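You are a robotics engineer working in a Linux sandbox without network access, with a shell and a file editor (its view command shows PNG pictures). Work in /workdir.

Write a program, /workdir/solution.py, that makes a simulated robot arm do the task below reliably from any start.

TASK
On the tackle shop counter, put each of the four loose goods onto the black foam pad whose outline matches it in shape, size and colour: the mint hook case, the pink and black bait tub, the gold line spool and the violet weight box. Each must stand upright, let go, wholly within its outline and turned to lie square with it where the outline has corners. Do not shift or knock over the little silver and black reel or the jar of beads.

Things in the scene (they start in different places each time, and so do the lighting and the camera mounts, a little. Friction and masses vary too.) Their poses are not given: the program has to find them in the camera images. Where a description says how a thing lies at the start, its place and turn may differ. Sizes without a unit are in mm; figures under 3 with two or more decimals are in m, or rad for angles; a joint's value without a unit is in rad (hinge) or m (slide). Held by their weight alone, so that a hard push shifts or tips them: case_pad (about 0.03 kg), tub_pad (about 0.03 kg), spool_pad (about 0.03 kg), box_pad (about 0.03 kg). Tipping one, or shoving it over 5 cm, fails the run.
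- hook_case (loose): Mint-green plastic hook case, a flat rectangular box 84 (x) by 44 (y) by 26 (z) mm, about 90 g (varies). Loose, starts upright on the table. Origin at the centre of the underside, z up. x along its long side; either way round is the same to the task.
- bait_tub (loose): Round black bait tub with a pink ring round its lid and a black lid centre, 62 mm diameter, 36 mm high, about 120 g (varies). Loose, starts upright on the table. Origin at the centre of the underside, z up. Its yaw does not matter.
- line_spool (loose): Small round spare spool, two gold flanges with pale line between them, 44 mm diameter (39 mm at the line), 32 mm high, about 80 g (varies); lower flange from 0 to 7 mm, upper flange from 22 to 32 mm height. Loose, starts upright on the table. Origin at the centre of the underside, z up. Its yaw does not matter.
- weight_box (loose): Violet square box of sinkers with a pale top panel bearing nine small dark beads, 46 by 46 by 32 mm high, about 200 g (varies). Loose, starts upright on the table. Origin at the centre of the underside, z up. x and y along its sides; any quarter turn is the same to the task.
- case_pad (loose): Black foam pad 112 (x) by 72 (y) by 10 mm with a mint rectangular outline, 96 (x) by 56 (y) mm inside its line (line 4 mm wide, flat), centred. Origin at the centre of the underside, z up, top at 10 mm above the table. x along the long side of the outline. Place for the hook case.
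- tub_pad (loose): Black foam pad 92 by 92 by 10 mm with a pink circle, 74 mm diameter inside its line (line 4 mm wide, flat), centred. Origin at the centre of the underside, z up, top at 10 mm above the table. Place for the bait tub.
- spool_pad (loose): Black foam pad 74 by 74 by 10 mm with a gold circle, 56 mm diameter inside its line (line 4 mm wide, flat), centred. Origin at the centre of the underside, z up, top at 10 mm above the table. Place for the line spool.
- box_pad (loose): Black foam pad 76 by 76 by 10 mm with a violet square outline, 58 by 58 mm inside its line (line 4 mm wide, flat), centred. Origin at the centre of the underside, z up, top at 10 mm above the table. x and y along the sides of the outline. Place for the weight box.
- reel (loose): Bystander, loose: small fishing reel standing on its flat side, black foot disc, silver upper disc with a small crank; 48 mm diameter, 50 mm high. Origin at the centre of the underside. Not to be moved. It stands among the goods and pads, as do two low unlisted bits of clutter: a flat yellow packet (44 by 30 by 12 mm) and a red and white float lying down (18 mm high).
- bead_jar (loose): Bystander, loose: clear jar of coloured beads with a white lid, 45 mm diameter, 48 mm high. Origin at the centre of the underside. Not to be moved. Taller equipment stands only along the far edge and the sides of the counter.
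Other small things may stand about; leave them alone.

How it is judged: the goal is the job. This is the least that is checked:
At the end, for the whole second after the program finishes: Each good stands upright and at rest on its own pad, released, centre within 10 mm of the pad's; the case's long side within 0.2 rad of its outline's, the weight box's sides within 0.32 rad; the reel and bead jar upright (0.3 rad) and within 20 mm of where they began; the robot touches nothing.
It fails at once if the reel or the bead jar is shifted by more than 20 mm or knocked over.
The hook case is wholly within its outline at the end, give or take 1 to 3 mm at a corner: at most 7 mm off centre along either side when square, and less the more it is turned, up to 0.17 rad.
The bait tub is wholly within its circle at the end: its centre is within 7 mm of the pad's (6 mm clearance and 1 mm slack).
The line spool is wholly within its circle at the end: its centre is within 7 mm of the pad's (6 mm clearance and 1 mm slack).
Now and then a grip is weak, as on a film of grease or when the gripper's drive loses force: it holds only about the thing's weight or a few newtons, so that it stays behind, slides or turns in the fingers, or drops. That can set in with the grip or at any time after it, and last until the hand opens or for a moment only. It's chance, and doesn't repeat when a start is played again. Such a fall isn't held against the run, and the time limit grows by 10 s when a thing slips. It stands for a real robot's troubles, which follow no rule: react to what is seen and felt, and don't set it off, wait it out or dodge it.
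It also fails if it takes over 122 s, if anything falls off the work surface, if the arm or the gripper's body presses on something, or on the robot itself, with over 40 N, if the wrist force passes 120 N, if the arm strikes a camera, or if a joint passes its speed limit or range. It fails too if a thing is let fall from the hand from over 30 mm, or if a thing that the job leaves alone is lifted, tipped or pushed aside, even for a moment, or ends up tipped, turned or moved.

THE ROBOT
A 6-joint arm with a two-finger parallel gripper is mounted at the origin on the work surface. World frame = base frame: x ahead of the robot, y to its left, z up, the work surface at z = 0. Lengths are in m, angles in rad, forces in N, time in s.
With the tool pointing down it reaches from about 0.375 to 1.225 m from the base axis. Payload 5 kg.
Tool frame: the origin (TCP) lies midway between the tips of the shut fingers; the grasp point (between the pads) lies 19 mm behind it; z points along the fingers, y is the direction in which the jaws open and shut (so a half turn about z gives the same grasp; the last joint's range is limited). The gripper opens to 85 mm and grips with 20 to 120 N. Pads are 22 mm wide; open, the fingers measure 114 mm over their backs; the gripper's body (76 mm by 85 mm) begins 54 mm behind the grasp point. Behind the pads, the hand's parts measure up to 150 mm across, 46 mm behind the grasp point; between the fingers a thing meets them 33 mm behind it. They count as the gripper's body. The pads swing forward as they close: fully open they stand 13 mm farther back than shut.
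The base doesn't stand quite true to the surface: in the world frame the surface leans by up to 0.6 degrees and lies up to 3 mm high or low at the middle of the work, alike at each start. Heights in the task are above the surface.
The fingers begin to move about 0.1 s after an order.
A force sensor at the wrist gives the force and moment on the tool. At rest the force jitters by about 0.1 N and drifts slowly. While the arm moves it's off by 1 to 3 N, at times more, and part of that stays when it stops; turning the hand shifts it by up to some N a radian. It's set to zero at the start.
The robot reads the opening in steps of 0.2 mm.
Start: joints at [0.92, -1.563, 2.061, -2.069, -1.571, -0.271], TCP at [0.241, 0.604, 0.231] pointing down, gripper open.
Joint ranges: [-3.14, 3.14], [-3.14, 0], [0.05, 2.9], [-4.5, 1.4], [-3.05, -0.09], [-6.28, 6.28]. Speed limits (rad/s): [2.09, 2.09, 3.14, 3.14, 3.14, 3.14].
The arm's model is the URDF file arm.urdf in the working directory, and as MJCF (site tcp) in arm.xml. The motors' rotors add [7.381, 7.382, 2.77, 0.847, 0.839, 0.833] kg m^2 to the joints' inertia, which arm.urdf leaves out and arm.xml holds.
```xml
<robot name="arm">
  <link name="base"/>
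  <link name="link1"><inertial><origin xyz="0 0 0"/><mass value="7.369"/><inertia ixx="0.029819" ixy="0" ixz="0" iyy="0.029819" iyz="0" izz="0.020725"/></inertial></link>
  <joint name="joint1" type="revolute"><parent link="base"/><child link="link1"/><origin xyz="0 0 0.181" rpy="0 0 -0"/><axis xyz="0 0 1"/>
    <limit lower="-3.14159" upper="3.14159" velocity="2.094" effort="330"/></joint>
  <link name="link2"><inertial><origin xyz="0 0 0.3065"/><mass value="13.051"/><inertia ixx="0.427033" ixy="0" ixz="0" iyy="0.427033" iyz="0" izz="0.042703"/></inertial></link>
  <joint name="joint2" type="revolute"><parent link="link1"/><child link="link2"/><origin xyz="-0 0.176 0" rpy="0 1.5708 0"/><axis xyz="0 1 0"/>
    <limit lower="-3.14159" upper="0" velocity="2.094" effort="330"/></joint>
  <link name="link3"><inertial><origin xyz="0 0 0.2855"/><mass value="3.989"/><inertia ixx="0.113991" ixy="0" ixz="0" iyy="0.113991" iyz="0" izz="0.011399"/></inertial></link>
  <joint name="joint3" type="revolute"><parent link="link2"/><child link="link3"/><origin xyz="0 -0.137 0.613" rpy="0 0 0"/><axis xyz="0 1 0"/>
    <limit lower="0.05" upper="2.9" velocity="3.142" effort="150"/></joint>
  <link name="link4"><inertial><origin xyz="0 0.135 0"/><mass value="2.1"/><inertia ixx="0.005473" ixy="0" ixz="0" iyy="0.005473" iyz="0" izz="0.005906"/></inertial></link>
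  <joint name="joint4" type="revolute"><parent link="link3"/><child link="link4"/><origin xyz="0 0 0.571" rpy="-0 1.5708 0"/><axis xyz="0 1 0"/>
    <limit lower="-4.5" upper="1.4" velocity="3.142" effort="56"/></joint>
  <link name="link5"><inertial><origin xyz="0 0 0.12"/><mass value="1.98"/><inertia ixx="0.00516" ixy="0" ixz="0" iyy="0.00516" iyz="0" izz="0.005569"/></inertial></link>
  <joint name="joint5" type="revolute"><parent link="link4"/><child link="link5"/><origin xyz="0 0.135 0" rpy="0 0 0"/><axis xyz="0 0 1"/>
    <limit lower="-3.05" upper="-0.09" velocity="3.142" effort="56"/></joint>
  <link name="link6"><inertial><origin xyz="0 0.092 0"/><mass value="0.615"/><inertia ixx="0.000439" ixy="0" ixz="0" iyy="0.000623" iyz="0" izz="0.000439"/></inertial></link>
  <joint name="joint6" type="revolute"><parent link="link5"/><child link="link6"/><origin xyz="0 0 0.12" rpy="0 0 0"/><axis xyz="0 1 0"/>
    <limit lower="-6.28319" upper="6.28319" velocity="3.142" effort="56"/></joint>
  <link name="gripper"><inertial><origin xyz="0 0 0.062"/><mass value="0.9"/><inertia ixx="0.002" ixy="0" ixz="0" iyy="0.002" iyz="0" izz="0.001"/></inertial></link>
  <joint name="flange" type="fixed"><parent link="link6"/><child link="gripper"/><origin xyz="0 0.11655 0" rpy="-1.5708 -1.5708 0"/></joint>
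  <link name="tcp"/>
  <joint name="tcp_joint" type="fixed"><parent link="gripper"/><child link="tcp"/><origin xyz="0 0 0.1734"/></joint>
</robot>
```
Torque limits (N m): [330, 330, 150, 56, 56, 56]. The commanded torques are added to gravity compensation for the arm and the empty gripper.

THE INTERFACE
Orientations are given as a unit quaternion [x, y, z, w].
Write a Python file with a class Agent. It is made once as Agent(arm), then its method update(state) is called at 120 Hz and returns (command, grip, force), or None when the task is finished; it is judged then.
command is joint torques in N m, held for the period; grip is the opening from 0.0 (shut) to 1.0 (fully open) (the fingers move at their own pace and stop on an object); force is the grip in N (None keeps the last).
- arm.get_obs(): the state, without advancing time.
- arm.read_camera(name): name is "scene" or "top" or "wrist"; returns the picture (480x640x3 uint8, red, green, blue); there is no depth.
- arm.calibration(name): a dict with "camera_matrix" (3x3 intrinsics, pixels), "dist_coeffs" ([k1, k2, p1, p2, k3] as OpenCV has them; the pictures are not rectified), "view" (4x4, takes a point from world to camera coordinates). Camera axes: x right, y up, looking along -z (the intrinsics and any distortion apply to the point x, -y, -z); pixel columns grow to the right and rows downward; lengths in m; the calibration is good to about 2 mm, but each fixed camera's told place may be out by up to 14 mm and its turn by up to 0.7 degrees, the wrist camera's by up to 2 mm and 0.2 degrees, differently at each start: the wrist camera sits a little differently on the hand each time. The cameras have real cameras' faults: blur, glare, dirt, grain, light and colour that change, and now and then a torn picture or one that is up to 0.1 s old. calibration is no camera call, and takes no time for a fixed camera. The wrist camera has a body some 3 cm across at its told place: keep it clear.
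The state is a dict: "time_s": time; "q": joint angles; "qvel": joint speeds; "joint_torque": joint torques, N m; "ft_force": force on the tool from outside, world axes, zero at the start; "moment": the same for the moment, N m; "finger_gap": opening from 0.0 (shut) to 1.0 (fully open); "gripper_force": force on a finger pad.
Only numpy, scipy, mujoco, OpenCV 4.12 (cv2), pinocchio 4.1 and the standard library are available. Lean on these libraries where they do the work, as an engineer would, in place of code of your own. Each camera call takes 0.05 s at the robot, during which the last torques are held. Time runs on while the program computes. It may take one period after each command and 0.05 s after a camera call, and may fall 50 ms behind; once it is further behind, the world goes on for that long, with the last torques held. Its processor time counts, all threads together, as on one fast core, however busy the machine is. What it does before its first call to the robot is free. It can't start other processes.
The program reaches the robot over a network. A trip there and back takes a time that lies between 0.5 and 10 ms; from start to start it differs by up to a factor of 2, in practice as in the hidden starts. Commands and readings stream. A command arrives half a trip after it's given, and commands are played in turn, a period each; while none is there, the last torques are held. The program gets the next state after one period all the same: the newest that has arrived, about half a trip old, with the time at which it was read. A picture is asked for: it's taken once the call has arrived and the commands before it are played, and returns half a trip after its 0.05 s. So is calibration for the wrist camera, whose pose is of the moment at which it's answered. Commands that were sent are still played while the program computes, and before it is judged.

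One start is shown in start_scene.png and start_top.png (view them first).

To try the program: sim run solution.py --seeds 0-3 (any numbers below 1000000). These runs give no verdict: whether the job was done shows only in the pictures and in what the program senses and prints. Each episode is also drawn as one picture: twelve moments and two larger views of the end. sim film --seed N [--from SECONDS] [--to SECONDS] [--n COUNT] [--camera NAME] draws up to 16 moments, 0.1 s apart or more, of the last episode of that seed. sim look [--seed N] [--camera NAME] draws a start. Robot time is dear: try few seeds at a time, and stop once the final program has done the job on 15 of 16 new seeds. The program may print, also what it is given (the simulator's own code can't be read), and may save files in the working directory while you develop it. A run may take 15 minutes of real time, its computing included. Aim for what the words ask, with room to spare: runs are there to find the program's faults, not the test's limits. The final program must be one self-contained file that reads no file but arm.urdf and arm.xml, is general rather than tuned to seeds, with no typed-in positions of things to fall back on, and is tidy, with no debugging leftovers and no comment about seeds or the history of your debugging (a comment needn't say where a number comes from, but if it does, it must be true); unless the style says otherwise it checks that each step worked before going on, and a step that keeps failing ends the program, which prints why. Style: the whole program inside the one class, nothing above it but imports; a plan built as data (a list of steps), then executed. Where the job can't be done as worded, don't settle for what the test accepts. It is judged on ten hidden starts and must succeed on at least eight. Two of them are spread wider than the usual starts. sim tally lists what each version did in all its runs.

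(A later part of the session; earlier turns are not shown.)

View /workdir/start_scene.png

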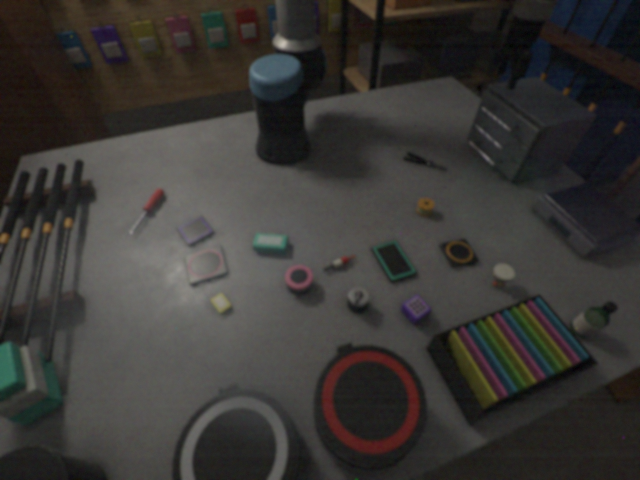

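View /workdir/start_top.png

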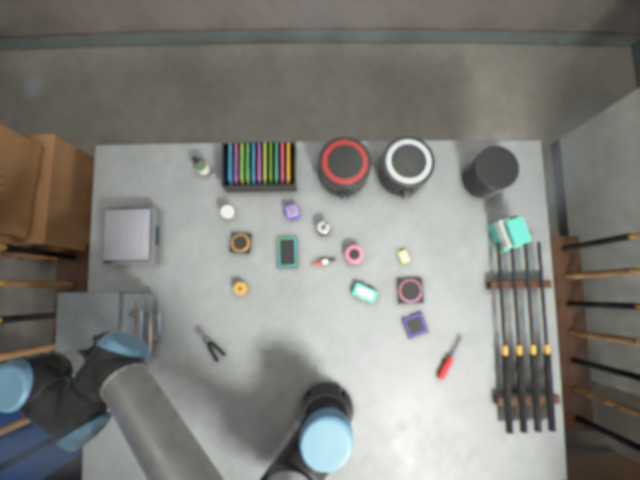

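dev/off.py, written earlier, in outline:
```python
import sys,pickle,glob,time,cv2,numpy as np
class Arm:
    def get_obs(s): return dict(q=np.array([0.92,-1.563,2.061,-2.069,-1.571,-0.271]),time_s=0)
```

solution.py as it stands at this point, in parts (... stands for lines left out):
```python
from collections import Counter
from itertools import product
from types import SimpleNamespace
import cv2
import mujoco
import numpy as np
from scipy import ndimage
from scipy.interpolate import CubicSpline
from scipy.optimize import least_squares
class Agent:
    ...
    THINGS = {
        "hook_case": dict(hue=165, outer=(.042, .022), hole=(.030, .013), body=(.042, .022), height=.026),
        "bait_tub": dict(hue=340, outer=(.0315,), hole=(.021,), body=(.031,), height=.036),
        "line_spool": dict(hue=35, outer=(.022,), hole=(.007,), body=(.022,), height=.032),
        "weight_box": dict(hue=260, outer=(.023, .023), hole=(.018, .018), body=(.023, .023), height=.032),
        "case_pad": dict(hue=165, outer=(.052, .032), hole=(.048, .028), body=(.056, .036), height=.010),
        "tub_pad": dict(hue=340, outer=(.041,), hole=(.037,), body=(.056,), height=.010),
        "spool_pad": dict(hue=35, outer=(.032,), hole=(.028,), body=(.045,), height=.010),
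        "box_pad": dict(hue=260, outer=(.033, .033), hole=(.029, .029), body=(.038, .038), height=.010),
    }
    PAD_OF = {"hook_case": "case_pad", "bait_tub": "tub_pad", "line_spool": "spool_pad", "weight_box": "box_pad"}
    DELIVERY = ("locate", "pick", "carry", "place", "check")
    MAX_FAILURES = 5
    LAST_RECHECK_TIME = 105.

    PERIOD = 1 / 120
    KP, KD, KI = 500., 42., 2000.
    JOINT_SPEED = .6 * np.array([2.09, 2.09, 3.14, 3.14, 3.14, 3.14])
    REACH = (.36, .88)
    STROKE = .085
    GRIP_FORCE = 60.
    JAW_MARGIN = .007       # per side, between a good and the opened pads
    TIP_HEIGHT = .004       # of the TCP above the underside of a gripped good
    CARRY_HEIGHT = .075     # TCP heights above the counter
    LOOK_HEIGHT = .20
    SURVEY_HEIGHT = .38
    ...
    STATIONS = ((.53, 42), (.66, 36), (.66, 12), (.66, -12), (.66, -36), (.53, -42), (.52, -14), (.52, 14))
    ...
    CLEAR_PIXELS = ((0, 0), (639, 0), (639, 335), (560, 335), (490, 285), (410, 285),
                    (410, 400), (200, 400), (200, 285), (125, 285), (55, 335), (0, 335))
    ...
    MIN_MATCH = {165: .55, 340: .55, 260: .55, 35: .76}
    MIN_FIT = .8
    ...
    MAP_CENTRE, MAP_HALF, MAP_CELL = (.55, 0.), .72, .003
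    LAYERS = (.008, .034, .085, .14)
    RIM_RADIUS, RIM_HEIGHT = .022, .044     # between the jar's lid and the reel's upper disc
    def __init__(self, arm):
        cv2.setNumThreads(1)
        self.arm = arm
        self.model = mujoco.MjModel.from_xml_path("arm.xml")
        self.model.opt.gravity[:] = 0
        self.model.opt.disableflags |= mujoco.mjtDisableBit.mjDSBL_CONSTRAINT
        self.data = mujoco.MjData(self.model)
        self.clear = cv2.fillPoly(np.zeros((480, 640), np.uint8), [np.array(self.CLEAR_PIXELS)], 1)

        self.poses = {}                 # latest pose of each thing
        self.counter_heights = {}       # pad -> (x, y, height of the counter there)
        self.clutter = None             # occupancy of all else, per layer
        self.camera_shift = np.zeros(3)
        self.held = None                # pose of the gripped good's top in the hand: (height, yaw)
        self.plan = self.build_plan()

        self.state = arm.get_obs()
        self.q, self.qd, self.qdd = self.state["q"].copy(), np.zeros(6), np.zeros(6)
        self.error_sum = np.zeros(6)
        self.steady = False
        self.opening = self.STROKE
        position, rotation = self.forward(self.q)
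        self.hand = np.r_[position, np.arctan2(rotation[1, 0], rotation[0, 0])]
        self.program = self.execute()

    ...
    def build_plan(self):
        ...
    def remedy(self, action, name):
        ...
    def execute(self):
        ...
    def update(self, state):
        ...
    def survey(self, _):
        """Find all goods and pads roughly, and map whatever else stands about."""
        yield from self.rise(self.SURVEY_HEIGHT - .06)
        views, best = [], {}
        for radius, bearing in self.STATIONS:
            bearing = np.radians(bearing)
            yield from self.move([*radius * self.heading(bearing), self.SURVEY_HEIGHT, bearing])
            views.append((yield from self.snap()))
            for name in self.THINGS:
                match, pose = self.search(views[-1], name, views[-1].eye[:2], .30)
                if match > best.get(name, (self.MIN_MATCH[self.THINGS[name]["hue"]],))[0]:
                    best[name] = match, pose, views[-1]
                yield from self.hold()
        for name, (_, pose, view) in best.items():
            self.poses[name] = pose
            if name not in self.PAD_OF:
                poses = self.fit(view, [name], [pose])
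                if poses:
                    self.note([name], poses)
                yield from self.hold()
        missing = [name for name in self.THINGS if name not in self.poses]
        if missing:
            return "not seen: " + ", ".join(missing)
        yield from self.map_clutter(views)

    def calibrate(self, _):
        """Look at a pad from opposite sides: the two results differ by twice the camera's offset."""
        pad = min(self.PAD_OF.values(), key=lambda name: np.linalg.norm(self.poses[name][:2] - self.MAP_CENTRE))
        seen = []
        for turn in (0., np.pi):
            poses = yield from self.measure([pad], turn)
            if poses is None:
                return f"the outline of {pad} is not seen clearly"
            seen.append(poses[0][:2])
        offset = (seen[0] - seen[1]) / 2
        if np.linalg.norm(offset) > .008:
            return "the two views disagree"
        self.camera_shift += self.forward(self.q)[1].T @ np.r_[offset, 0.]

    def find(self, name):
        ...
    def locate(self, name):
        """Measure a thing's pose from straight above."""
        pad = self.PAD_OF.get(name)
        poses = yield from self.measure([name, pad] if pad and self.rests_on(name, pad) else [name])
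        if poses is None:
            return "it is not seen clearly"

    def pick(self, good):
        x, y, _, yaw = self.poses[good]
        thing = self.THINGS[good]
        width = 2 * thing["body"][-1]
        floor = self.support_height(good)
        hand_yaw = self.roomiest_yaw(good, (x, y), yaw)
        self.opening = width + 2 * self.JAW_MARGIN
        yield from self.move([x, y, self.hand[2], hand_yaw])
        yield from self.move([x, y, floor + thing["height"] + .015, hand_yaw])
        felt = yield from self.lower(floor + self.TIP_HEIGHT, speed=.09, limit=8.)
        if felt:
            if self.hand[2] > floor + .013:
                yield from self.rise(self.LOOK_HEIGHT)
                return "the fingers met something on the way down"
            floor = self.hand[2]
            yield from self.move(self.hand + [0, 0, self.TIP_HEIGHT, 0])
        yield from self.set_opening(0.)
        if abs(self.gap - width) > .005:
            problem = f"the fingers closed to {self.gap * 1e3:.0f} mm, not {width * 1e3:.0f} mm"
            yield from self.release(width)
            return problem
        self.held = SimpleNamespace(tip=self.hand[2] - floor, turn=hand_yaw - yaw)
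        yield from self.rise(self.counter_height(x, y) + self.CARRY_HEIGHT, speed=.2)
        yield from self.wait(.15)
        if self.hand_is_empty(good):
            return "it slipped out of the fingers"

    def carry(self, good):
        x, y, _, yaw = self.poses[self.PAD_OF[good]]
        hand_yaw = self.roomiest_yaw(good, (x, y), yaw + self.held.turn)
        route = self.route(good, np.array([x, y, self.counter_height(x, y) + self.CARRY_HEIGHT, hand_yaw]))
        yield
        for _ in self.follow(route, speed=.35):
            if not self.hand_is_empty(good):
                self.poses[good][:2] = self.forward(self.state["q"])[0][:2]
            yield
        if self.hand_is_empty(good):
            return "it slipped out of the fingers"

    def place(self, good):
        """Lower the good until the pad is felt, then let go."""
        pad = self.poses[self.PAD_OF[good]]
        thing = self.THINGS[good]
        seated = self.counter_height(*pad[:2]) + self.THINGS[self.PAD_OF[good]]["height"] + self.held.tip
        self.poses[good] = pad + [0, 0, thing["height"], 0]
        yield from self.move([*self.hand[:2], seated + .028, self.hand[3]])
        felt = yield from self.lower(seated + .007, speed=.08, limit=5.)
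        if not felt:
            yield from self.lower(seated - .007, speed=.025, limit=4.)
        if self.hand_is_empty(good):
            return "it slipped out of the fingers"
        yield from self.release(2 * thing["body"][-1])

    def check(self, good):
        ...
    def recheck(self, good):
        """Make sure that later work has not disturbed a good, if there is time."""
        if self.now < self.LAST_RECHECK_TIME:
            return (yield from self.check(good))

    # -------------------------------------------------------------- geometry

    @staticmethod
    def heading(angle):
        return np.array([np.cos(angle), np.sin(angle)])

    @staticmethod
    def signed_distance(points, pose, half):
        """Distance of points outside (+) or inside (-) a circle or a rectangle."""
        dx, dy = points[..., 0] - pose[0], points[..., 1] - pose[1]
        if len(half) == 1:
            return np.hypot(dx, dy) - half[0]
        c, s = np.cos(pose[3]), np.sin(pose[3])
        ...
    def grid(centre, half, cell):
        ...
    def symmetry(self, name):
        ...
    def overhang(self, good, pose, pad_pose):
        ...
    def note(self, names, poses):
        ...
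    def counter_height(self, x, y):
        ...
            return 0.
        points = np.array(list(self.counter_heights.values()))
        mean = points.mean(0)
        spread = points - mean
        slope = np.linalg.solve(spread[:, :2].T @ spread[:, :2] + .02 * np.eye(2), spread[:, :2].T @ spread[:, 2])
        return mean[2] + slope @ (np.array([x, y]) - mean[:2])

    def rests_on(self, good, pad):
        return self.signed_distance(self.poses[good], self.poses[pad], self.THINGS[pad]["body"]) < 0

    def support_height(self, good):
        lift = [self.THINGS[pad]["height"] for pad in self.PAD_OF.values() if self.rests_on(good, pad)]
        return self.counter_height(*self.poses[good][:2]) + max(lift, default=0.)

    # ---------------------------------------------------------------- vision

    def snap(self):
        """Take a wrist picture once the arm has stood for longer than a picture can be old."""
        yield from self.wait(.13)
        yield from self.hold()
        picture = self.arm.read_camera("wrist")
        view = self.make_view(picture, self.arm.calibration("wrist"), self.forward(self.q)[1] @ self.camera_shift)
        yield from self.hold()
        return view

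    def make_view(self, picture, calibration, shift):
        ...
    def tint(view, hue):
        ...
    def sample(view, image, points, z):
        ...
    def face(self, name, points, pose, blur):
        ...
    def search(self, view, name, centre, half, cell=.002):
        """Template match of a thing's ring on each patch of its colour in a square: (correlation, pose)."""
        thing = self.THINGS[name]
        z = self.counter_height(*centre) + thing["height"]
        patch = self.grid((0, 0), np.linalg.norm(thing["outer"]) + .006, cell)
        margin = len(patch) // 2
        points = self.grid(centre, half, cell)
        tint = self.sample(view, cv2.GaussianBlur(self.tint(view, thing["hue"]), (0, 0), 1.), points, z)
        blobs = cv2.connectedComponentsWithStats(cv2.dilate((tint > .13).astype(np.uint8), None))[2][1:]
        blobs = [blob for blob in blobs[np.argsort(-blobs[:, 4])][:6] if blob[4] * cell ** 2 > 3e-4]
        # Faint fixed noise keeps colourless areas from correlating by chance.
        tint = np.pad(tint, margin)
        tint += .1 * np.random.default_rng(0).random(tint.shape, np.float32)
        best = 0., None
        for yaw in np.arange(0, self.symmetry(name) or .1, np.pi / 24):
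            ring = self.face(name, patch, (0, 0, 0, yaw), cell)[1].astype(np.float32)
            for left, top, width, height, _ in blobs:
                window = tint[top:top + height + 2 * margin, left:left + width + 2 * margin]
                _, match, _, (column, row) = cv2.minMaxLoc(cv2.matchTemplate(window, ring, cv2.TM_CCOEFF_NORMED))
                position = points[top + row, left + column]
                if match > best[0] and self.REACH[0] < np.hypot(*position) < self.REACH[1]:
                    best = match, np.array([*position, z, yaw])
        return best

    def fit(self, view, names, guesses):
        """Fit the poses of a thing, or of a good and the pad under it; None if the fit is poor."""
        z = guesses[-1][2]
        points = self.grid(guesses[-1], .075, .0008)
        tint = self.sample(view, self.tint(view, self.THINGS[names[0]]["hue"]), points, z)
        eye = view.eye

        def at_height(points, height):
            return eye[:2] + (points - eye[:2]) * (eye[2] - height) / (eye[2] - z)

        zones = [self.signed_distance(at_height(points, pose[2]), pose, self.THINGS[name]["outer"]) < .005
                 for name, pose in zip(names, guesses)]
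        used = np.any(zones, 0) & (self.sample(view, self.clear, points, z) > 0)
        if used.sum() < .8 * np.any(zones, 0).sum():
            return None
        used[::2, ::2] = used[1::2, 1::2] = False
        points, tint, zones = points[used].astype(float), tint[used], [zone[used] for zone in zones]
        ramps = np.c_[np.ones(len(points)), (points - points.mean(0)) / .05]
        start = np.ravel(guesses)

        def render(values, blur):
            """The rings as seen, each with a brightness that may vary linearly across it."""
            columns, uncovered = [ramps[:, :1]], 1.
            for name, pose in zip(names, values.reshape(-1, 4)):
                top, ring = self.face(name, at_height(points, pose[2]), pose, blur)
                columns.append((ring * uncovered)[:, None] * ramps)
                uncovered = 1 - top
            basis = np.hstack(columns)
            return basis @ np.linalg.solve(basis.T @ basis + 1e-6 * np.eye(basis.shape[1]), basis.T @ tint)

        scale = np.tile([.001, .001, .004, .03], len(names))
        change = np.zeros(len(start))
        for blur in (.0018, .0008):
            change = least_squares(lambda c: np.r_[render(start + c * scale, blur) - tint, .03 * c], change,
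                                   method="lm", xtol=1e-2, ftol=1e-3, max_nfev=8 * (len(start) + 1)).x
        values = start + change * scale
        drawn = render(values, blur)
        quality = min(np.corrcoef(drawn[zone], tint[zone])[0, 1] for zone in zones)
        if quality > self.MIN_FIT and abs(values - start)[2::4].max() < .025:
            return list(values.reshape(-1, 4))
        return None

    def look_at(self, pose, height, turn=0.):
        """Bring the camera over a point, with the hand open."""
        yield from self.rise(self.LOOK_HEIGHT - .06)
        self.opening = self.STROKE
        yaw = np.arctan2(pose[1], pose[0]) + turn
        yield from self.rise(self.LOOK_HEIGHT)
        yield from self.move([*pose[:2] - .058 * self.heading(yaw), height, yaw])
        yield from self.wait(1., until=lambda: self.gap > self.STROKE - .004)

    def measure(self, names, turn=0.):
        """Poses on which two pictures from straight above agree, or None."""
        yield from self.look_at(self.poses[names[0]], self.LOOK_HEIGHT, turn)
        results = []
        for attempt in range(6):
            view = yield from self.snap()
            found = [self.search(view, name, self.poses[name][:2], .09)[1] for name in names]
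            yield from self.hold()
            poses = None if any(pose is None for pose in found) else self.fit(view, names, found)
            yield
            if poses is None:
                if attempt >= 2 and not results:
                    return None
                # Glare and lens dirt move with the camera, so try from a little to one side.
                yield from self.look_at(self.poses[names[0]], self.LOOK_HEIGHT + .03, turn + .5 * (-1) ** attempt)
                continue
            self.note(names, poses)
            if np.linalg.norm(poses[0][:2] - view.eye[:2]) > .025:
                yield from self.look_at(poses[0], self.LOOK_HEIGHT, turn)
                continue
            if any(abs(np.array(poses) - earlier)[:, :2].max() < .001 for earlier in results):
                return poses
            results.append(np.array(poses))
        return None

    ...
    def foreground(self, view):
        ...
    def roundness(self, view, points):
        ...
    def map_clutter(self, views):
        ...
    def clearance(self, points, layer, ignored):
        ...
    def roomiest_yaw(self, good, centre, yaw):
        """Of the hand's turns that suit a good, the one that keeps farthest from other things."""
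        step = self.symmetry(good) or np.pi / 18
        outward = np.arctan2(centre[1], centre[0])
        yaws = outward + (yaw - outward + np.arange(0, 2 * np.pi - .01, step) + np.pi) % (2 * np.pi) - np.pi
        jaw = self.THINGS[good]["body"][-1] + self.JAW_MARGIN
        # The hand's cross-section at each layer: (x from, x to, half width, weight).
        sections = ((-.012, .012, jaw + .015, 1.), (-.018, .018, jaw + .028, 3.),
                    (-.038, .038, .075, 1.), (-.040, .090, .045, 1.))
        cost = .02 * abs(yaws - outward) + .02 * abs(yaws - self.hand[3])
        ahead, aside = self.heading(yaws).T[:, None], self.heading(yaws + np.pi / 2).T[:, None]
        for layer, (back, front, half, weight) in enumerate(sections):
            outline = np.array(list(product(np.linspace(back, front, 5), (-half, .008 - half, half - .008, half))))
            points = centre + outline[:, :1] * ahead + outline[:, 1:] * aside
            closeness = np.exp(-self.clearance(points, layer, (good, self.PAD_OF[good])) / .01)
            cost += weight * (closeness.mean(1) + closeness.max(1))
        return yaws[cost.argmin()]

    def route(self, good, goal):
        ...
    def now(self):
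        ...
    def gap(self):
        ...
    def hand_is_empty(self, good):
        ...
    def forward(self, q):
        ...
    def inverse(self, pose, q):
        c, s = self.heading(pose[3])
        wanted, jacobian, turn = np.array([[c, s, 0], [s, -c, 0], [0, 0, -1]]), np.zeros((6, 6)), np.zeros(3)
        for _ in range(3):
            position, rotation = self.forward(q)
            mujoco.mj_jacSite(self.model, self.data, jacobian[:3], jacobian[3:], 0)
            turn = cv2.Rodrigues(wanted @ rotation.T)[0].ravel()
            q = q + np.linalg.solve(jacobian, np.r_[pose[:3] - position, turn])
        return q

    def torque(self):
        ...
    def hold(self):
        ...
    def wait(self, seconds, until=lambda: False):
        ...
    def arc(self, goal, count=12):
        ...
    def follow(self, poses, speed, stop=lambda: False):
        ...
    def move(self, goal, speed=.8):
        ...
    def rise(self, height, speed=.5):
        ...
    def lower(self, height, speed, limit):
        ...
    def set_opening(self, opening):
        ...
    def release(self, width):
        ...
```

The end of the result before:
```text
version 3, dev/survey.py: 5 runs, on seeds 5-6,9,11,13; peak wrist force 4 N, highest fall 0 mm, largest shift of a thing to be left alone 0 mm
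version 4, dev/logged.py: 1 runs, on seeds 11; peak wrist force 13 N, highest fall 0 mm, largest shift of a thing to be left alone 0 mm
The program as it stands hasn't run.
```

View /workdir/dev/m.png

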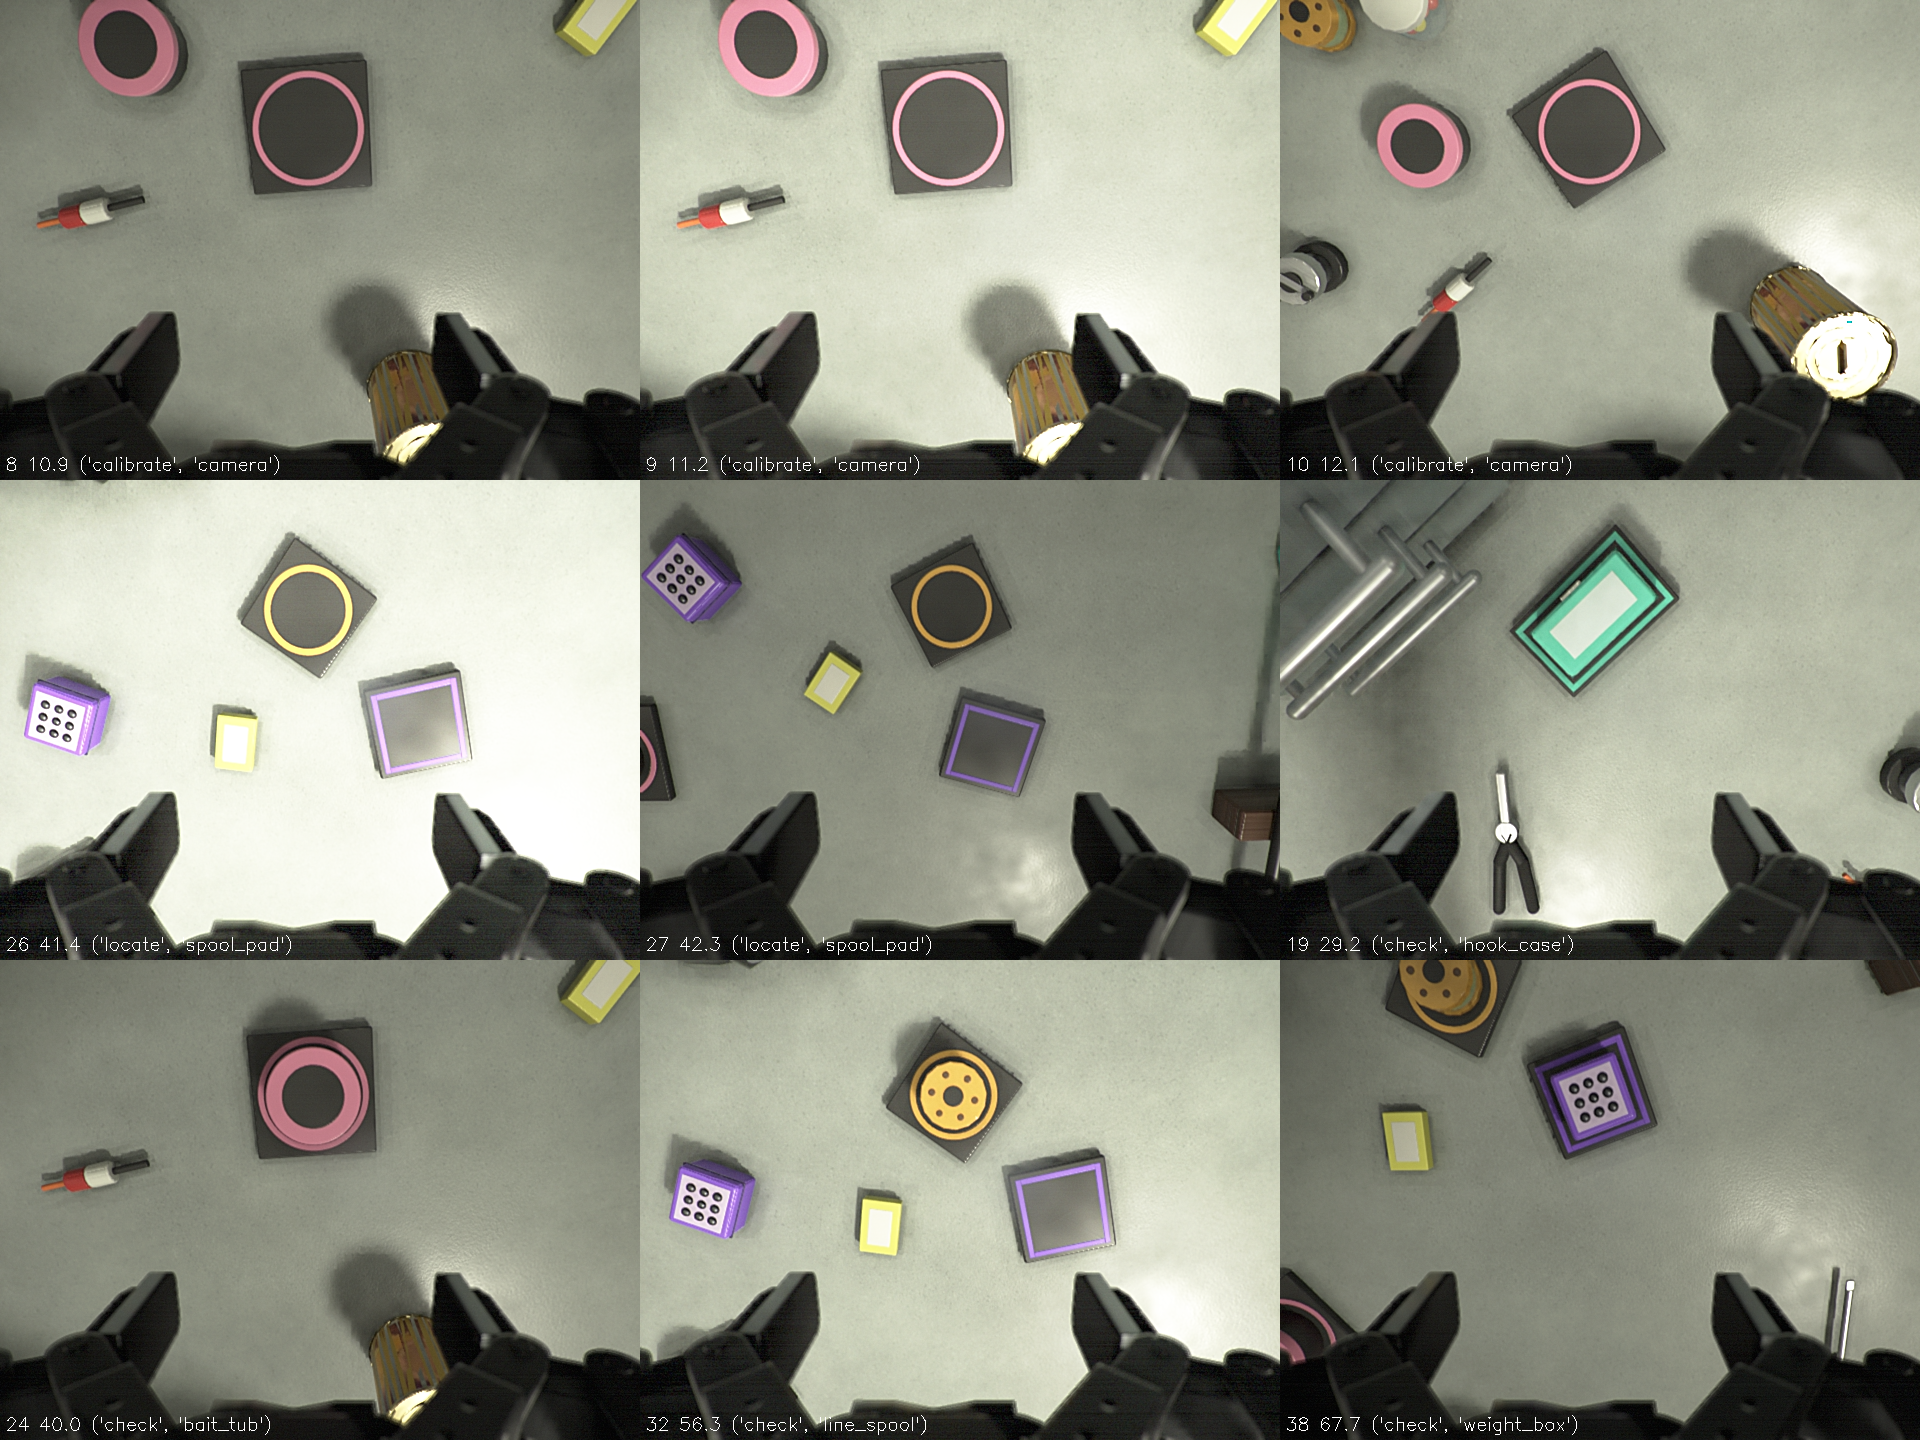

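```bash
cd /workdir; cat > dev/ed3.py <<'E'
s=open('solution.py').read()
def between(a,b,new):
    global s
    i=s.index(a);j=s.index(b,i);s=s[:i]+new+s[j:]
def rep(a,b):
    global s
    assert a in s,a
    s=s.replace(a,b)
between('        """Look at a pad from opposite','    def find(','''        """Look at a pad from opposite sides, and shift the camera so that both views agree."""
        pad = min(self.PAD_OF.values(), key=lambda name: np.linalg.norm(self.poses[name][:2] - self.MAP_CENTRE))
        seen, turns = [], []
        for turn in (0., np.pi):
            poses = yield from self.measure([pad], turn)
            if poses is None:
                return f"the outline of {pad} is not seen clearly"
            seen.append(poses[0][:2])
            turns.append(self.forward(self.q)[1][:2, :2])
        shift = np.linalg.solve(turns[0] - turns[1], seen[1] - seen[0])
        if np.linalg.norm(shift) > .012:
            return "the two views disagree"
        self.camera_shift[:2] += shift

''')
rep('''        for _ in self.follow(route, speed=.35):
            if not self.hand_is_empty(good):
''','''        gap = self.gap
        for _ in self.follow(route, speed=.35):
            if self.gap > gap - .002:
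''')
between('        yield from self.move([*self.hand[:2], seated + .028','        if self.hand_is_empty(good):','''        # The slow stage also confirms a contact that ended the fast one.
        yield from self.lower(seated + .006, speed=.12, limit=6.)
        yield from self.lower(seated - .007, speed=.025, limit=4.)
''')
rep('''    def rests_on(self, good, pad):
        return self.signed_distance(self.poses[good], self.poses[pad], self.THINGS[pad]["body"]) < 0

    def support_height(self, good):
        lift = [self.THINGS[pad]["height"] for pad in self.PAD_OF.values() if self.rests_on(good, pad)]
''','''    def pads_under(self, point):
        return [pad for pad in self.PAD_OF.values()
                if self.signed_distance(np.array(point), self.poses[pad], self.THINGS[pad]["body"]) < 0]

    def support_height(self, good):
        lift = [self.THINGS[pad]["height"] for pad in self.pads_under(self.poses[good])]
''')
rep("if pad and self.rests_on(name, pad) else","if pad in self.pads_under(self.poses[name]) else")
rep("self.clearance(points, layer, (good, self.PAD_OF[good]))","self.clearance(points, layer, (good, *self.pads_under(centre)))")
rep('''        yield from self.hold()
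        picture = self.arm.read_camera("wrist")
''','''        for _ in range(3):
            yield from self.hold()
            picture = self.arm.read_camera("wrist")
            if 40 < np.median(picture[:285:6, ::6]) < 205:
                break
''')
rep('"""Take a wrist picture once the arm has stood for longer than a picture can be old."""','"""Take a wrist picture once the arm has stood longer than a picture can be old; retake if badly exposed."""')
between('    def tint(','    @staticmethod\n    def sample','''    def tint(view, hue, strictness):
        """How strongly each pixel shows a hue; greys and, as far as strictness asks, other hues give 0."""
        if (hue, strictness) not in view.tints:
            angles = np.radians(hue - np.array([0, 120, 240]))
            along, across = (cv2.transform(view.rgb, weights[None]) for weights in (np.cos(angles), np.sin(angles)))
            view.tints[hue, strictness] = np.maximum(along - strictness * abs(across), 0)
        return view.tints[hue, strictness]

''')
rep('self.tint(view, thing["hue"])','self.tint(view, thing["hue"], 1.2)')
rep('self.tint(view, self.THINGS[names[0]]["hue"])','self.tint(view, self.THINGS[names[0]]["hue"], .4)')
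rep("MAX_FAILURES = 5","MAX_FAILURES = 4")
rep("wanted, jacobian, turn = np.array([[c, s, 0], [s, -c, 0], [0, 0, -1]]), np.zeros((6, 6)), np.zeros(3)","wanted, jacobian = np.array([[c, s, 0], [s, -c, 0], [0, 0, -1]]), np.zeros((6, 6))")
rep("# pose of the gripped good's top in the hand: (height, yaw)","# the TCP's height and turn relative to the gripped good")
open('solution.py','w').write(s)
E
python dev/ed3.py; OMP_NUM_THREADS=1 python dev/off.py | grep spool
cat > dev/off2.py <<'E'
import sys;sys.path.insert(0,'dev')
from off import *
D=pickle.load(open('dev/data/r_1799224274.16.pkl','rb'));A=Agent(Arm());A.poses=D['poses'];A.MIN_FIT=0
import solution
cc=np.corrcoef;Q=[]
def c2(a,b): r=cc(a,b);Q.append(round(r[0,1],2));return r
np.corrcoef=c2
for i,(t,cur,im,c,sh) in enumerate(D['pics']):
    if cur[0] not in('locate','check'): continue
    n=[cur[1]]+([A.PAD_OF[cur[1]]] if cur[0]=='check' else []);o=f'{i} {n} med {np.median(im[:285])}'
    for gain in (None,235):
        p=im if gain is None else np.clip(im*(gain/np.median(im[:285])),0,255).astype('u1')
        v=A.make_view(p,c,sh);f=[A.search(v,k,v.eye[:2],.09) for k in n];Q.clear()
        r=A.fit(v,n,[x[1] for x in f]) if all(x[1] is not None for x in f) else None
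        o+=f' | {[round(x[0],2) for x in f]} {[float(q) for q in Q]} {np.array(r)[:,:2].ravel()*1e3 if r else None}'
    print(o)
cv2.imwrite('dev/m.png',(lambda:(setattr(A,'clutter',D['clutter']),draw(A))[1])())
E
OMP_NUM_THREADS=1 python dev/off2.py
```

View /workdir/dev/m.png

```text
line_spool 31ms best 0.96 false 0.74 [525.1 236.6  32. ] (array([641.6,  -5.7,  32. ,   0. ]), None)
spool_pad  26ms best 0.98 false 0.15 [ 641.4 -128.1   10. ] 
line_spool 30ms best 0.96 false 0.72 [507.4 446.4  32. ] (array([ 513.5, -198.2,   32. ,    0. ]), None)
spool_pad  17ms best 0.97 false 0.17 [410.3 391.7  10. ] 
line_spool 35ms best 0.97 false 0.68 [ 429.1 -380.8   32. ] (array([529.5, 276.4,  32. ,   0. ]), None)
spool_pad  31ms best 0.96 false 0.10 [463.5 182.4  10. ] 
line_spool 27ms best 0.95 false 0.69 [378.3 299.8  32. ] (array([630.8,  41.1,  32. ,   0. ]), None)
spool_pad  27ms best 0.97 false 0.17 [ 407.1 -198.7   10. ] 
line_spool 37ms best 0.94 false 0.69 [671.6  74.   32. ] (array([ 539.1, -260.9,   32. ,    0. ]), None)
spool_pad  32ms best 0.97 false 0.19 [ 601.1 -356.9   10. ] 
line_spool 18ms best 0.95 false 0.70 [529.4 422.5  32. ] (array([531.6, 240. ,  32. ,   0. ]), None)
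spool_pad  20ms best 0.99 false 0.14 [560.3  67.8  10. ] 
14 ['case_pad'] med 123.0 | [0.77] [1.0] [405.7 495.8] | [0.0] [] None
15 ['case_pad'] med 122.0 | [0.77] [1.0] [405.6 495.7] | [0.0] [] None
16 ['hook_case'] med 152.0 | [0.92] [0.98] [391.  381.5] | [0.7] [0.95] [391.2 381.4]
17 ['hook_case'] med 130.0 | [0.92] [0.98] [390.9 381.9] | [0.69] [0.94] [391.1 381.8]
18 ['hook_case', 'case_pad'] med 123.0 | [0.76, 0.32] [0.98, 0.98] [406.  496.  405.7 495.8] | [0.4, 0.51] [0.95, 0.94] [406.2 496.1 405.7 495.9]
19 ['hook_case', 'case_pad'] med 155.0 | [0.75, 0.32] [0.98, 0.98] [406.  495.9 405.7 495.8] | [0.39, 0.51] [0.95, 0.94] [406.1 496.  405.7 495.8]
20 ['tub_pad'] med 107.0 | [0.93] [0.99] [488.2 -44.4] | [0.0] [] None
21 ['tub_pad'] med 129.0 | [0.93] [0.99] [488.3 -44.3] | [0.0] [] None
22 ['bait_tub'] med 158.0 | [0.96] [0.99] [554.7  68.8] | [0.0] [] None
23 ['bait_tub'] med 128.0 | [0.97] [1.0] [554.5  68.5] | [0.0] [] None
24 ['bait_tub', 'tub_pad'] med 131.0 | [0.79, 0.32] [0.99, 0.99] [488.4 -44.8 488.2 -44.4] | [0.27, 0.71] [0.79, 0.76] [490.8 -44.4 488.7 -44.5]
25 ['bait_tub', 'tub_pad'] med 131.0 | [0.79, 0.32] [0.99, 0.99] [488.5 -44.8 488.3 -44.3] | [0.27, 0.69] [0.79, 0.76] [490.8 -44.3 488.9 -44.5]
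26 ['spool_pad'] med 236.0 | [0.83] [0.91] [ 604.2 -356.3] | [0.82] [0.91] [ 604.2 -356.3]
27 ['spool_pad'] med 125.0 | [0.92] [0.99] [ 604.4 -356. ] | [0.85] [0.89] [ 604.6 -355.9]
28 ['spool_pad'] med 125.0 | [0.91] [0.99] [ 604.4 -356. ] | [0.85] [0.89] [ 604.5 -355.9]
29 ['line_spool'] med 126.0 | [0.94] [0.95] [674.   78.2] | [0.93] [0.96] [674.3  78.2]
30 ['line_spool'] med 126.0 | [0.95] [0.95] [674.   77.9] | [0.93] [0.96] [674.3  77.8]
31 ['line_spool', 'spool_pad'] med 126.0 | [0.67, 0.25] [0.93, 0.96] [ 604.7 -356.7  604.  -356. ] | [0.38, 0.5] [0.89, 0.92] [ 604.9 -356.9  604.  -356. ]
32 ['line_spool', 'spool_pad'] med 185.0 | [0.58, 0.34] [0.93, 0.96] [ 605.  -356.9  604.2 -356.2] | [0.37, 0.49] [0.9, 0.93] [ 605.1 -357.   604.2 -356.2]
33 ['box_pad'] med 124.0 | [0.9] [0.99] [ 482.9 -385.9] | [0.87] [0.94] [ 483.  -385.9]
34 ['box_pad'] med 124.0 | [0.9] [0.99] [ 483.2 -385.9] | [0.87] [0.94] [ 483.3 -385.9]
35 ['weight_box'] med 127.0 | [0.9] [0.96] [ 633.2 -154.4] | [0.86] [0.94] [ 633.3 -154.6]
36 ['weight_box'] med 208.0 | [0.87] [0.94] [ 633.1 -155.1] | [0.85] [0.94] [ 633.2 -155.1]
37 ['weight_box', 'box_pad'] med 129.0 | [0.6, 0.52] [0.97, 0.96] [ 482.3 -386.3  483.2 -385.8] | [0.43, 0.63] [0.96, 0.96] [ 482.4 -386.5  483.2 -385.7]
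38 ['weight_box', 'box_pad'] med 124.0 | [0.6, 0.52] [0.96, 0.96] [ 482.4 -386.3  483.3 -385.7] | [0.45, 0.62] [0.96, 0.96] [ 482.5 -386.4  483.3 -385.7]
39 ['hook_case', 'case_pad'] med 162.0 | [0.74, 0.34] [0.98, 0.98] [406.  495.9 405.7 495.8] | [0.39, 0.51] [0.95, 0.94] [406.2 496.  405.7 495.8]
40 ['hook_case', 'case_pad'] med 112.0 | [0.76, 0.31] [0.98, 0.98] [405.9 495.9 405.6 495.8] | [0.38, 0.51] [0.95, 0.94] [406.1 496.  405.6 495.8]
41 ['bait_tub', 'tub_pad'] med 136.0 | [0.79, 0.31] [0.99, 0.99] [488.5 -44.8 488.3 -44.4] | [0.28, 0.67] [0.79, 0.75] [490.9 -44.1 488.8 -44.3]
42 ['bait_tub', 'tub_pad'] med 131.0 | [0.79, 0.31] [0.99, 0.99] [488.5 -44.7 488.3 -44.2] | [0.27, 0.72] [0.79, 0.76] [490.7 -44.1 488.8 -44.2]
43 ['line_spool', 'spool_pad'] med 110.0 | [0.67, 0.25] [0.92, 0.95] [ 604.8 -356.9  604.1 -356.3] | [0.39, 0.5] [0.89, 0.93] [ 605.1 -357.1  604.1 -356.3]
44 ['line_spool', 'spool_pad'] med 129.0 | [0.67, 0.25] [0.93, 0.96] [ 604.9 -356.6  604.2 -355.9] | [0.4, 0.48] [0.89, 0.93] [ 605.1 -356.8  604.2 -355.9]
```

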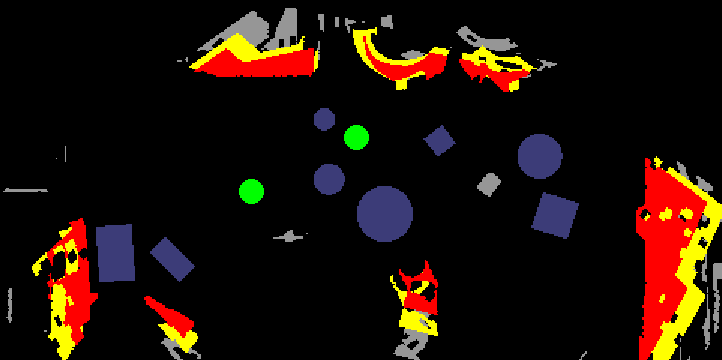

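```bash
cd /workdir; cat > dev/ed4.py <<'E'
s=open('solution.py').read()
def between(a,b,new):
    global s
    i=s.index(a);j=s.index(b,i);s=s[:i]+new+s[j:]
between('            found = [self.search','            if poses is None:\n                if attempt','''            poses = yield from self.recognise(view, names)
''')
s=s.replace('''    def look_at(''','''    def recognise(self, view, names):
        """Search near the last known places, then fit. A covered pad is first tried where it was."""
        found = [self.search(view, name, self.poses[name][:2], .09)[1] for name in names]
        starts = [[found[0], self.poses[pad]] for pad in names[1:]] + [found]
        for guesses in starts:
            if all(pose is not None for pose in guesses):
                yield from self.hold()
                poses = self.fit(view, names, guesses)
                if poses:
                    return poses
        return None

    def look_at(''')
s=s.replace("tint > .13","tint > .1")
open('solution.py','w').write(s)
E
python dev/ed4.py; cat solution.py dev/wrap.txt > dev/logged.py; time sim run dev/logged.py --seeds 0-3
```

```text
seed 0: ran (80.99 s, 0.7 s of it while the program computed)
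  peaks (forces smoothed over 0.04 s; joint_speed as a share of its limit): {'wrist_N': 15.49, 'joint_speed': 0.6}
  printed:
    9.9 survey counter 
    15.9 calibrate camera (array([ 1.4, -2.6,  0. ]), [0.7, -1.4, 2.9, 4.5])
    24.8 pick hook_case gap 42.5 F 62 tip 4.0
    30.0 place hook_case felt True at 6.4 above goal (v 0.025)
    30.9 check hook_case (array([-0.3,  0.3, 21.6]), 'overhang 0.3')
       32.1 poor fit ['tub_pad'] pic 20
       33.0 poor fit ['tub_pad'] pic 21
    39.3 pick bait_tub gap 60.2 F 65 tip 4.0
    45.4 place bait_tub felt True at 8.1 above goal (v 0.025)
    48.7 check bait_tub (array([ 0.9, -0.4, 37.3]), 'overhang 1.0')
    55.5 pick line_spool gap 41.8 F 61 tip 4.0
    58.8 place line_spool felt True at 7.4 above goal (v 0.025)
    60.0 check line_spool (array([ 0.4, -0.5, 33.1]), 'overhang 0.6')
    67.5 pick weight_box gap 44.8 F 62 tip 4.0
    73.5 place weight_box felt True at 6.6 above goal (v 0.025)
    75.0 check weight_box (array([ 0.5,  0.3, 28.6]), 'overhang 0.4')
    76.7 check hook_case (array([-0.3,  0.3, 21.3]), 'overhang 0.4')
    77.9 check bait_tub (array([ 1. , -0.4, 37.5]), 'overhang 1.1')
    79.6 check line_spool (array([ 0.4, -0.4, 32.5]), 'overhang 0.6')
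    79.6 s: all four goods are on their pads.
    dev/data/r_1799224870.99.pkl
seed 1: ran (84.69 s, 0.61 s of it while the program computed)
  peaks (forces smoothed over 0.04 s; joint_speed as a share of its limit): {'wrist_N': 12.94, 'joint_speed': 0.6}
  printed:
    9.9 survey counter 
    14.8 calibrate camera (array([ 1.1, -1.1,  0. ]), [-1.1, 0.0, 2.4, 3.7])
    24.2 pick hook_case gap 43.5 F 16 tip 4.0
    30.0 place hook_case felt False at 0.0 above goal (v 0.025)
    31.5 check hook_case (array([-0.4,  0.2, 18.9]), 'overhang 0.5')
    42.2 pick bait_tub gap 60.2 F 65 tip 4.0
    49.2 place bait_tub felt True at 9.1 above goal (v 0.025)
    50.0 check bait_tub (array([ 0.2,  0. , 34.8]), 'overhang 0.2')
    57.5 pick line_spool gap 41.8 F 61 tip 4.0
    62.4 place line_spool felt True at 7.2 above goal (v 0.025)
    64.0 check line_spool (array([-0.7, -0.3, 29.1]), 'overhang 0.7')
    71.2 pick weight_box gap 44.8 F 62 tip 4.0
    77.4 place weight_box felt True at 14.8 above goal (v 0.025)
    78.6 check weight_box (array([ 0.4, -0.1, 26.5]), 'overhang 0.5')
    79.8 check hook_case (array([-0.3,  0.2, 18.9]), 'overhang 0.5')
    82.1 check bait_tub (array([ 0.2,  0. , 34.8]), 'overhang 0.2')
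    83.3 check line_spool (array([-0.7, -0.3, 29.1]), 'overhang 0.7')
    83.3 s: all four goods are on their pads.
    dev/data/r_1799224918.36.pkl
seed 2: ran (73.83 s, 0.74 s of it while the program computed)
  peaks (forces smoothed over 0.04 s; joint_speed as a share of its limit): {'wrist_N': 15.54, 'joint_speed': 0.6}
  printed:
    9.9 survey counter 
    15.1 calibrate camera (array([ 1.6, -3.4,  0. ]), [-2.2, -0.8, 4.0, 1.8])
    23.2 pick hook_case gap 42.5 F 61 tip 4.0
    26.9 place hook_case felt True at 7.7 above goal (v 0.025)
    27.8 check hook_case (array([-0.1,  0.4, 18.8]), 'overhang 0.4')
    34.9 pick bait_tub gap 60.2 F 65 tip 4.0
    40.2 place bait_tub felt True at 7.1 above goal (v 0.025)
    41.3 check bait_tub (array([ 0.1,  0.1, 34.3]), 'overhang 0.1')
    48.9 pick line_spool gap 41.8 F 61 tip 4.0
    53.6 place line_spool felt True at 7.5 above goal (v 0.025)
    54.4 check line_spool (array([ 0.2,  0.1, 27.5]), 'overhang 0.2')
    60.5 pick weight_box gap 44.8 F 62 tip 4.0
    65.2 place weight_box felt True at 7.8 above goal (v 0.025)
    67.1 check weight_box (array([-0.2,  0.6, 25.8]), 'overhang 0.6')
    68.7 check hook_case (array([-0.1,  0.5, 18.5]), 'overhang 0.4')
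    70.4 check bait_tub (array([ 0.1,  0.1, 34.4]), 'overhang 0.1')
    72.5 check line_spool (array([ 0.2,  0.1, 27.5]), 'overhang 0.2')
    72.5 s: all four goods are on their pads.
    dev/data/r_1799224825.11.pkl
seed 3: ran (88.15 s, 0.71 s of it while the program computed)
  peaks (forces smoothed over 0.04 s; joint_speed as a share of its limit): {'wrist_N': 12.82, 'joint_speed': 0.6}
  printed:
    9.9 survey counter 
    14.8 calibrate camera (array([ 0.2, -2.4,  0. ]), [1.9, 1.5, 3.0, 5.7])
    23.3 pick hook_case gap 42.5 F 62 tip 4.0
    26.9 place hook_case felt True at 7.8 above goal (v 0.025)
    27.8 check hook_case (array([ 0.1,  0.3, 20. ]), 'overhang 0.4')
    34.2 pick bait_tub gap 60.2 F 65 tip 4.0
    39.0 place bait_tub felt True at 8.3 above goal (v 0.025)
    40.2 check bait_tub (array([ 0.2, -0. , 34.8]), 'overhang 0.2')
    46.9 pick line_spool gap 41.8 F 61 tip 4.0
    52.6 place line_spool felt True at 8.0 above goal (v 0.025)
    53.5 check line_spool (array([ 0.4, -0. , 29.1]), 'overhang 0.4')
    61.1 pick weight_box gap 45.3 F 31 tip 4.0
    66.2 carry weight_box 
    66.2 s: carry weight_box failed: it slipped out of the fingers
    73.2 pick weight_box gap 44.8 F 62 tip 4.0
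    81.1 place weight_box felt True at 9.0 above goal (v 0.025)
    83.2 check weight_box (array([-0.1,  0.1, 27.4]), 'overhang 0.1')
    84.5 check hook_case (array([ 0.1,  0.3, 20. ]), 'overhang 0.4')
    85.7 check bait_tub (array([ 0.2,  0. , 34.9]), 'overhang 0.2')
    86.8 check line_spool (array([ 0.4, -0. , 29.2]), 'overhang 0.4')
    86.8 s: all four goods are on their pads.
    dev/data/r_1799224979.70.pkl
seed 0 drawn, picture: /workdir/pics/film_12_0.png
seed 1 drawn, picture: /workdir/pics/film_12_1.png
seed 2 drawn, picture: /workdir/pics/film_12_2.png
seed 3 drawn, picture: /workdir/pics/film_12_3.png
4 run

real	8m52.890s
user	0m0.102s
sys	0m0.024s
```

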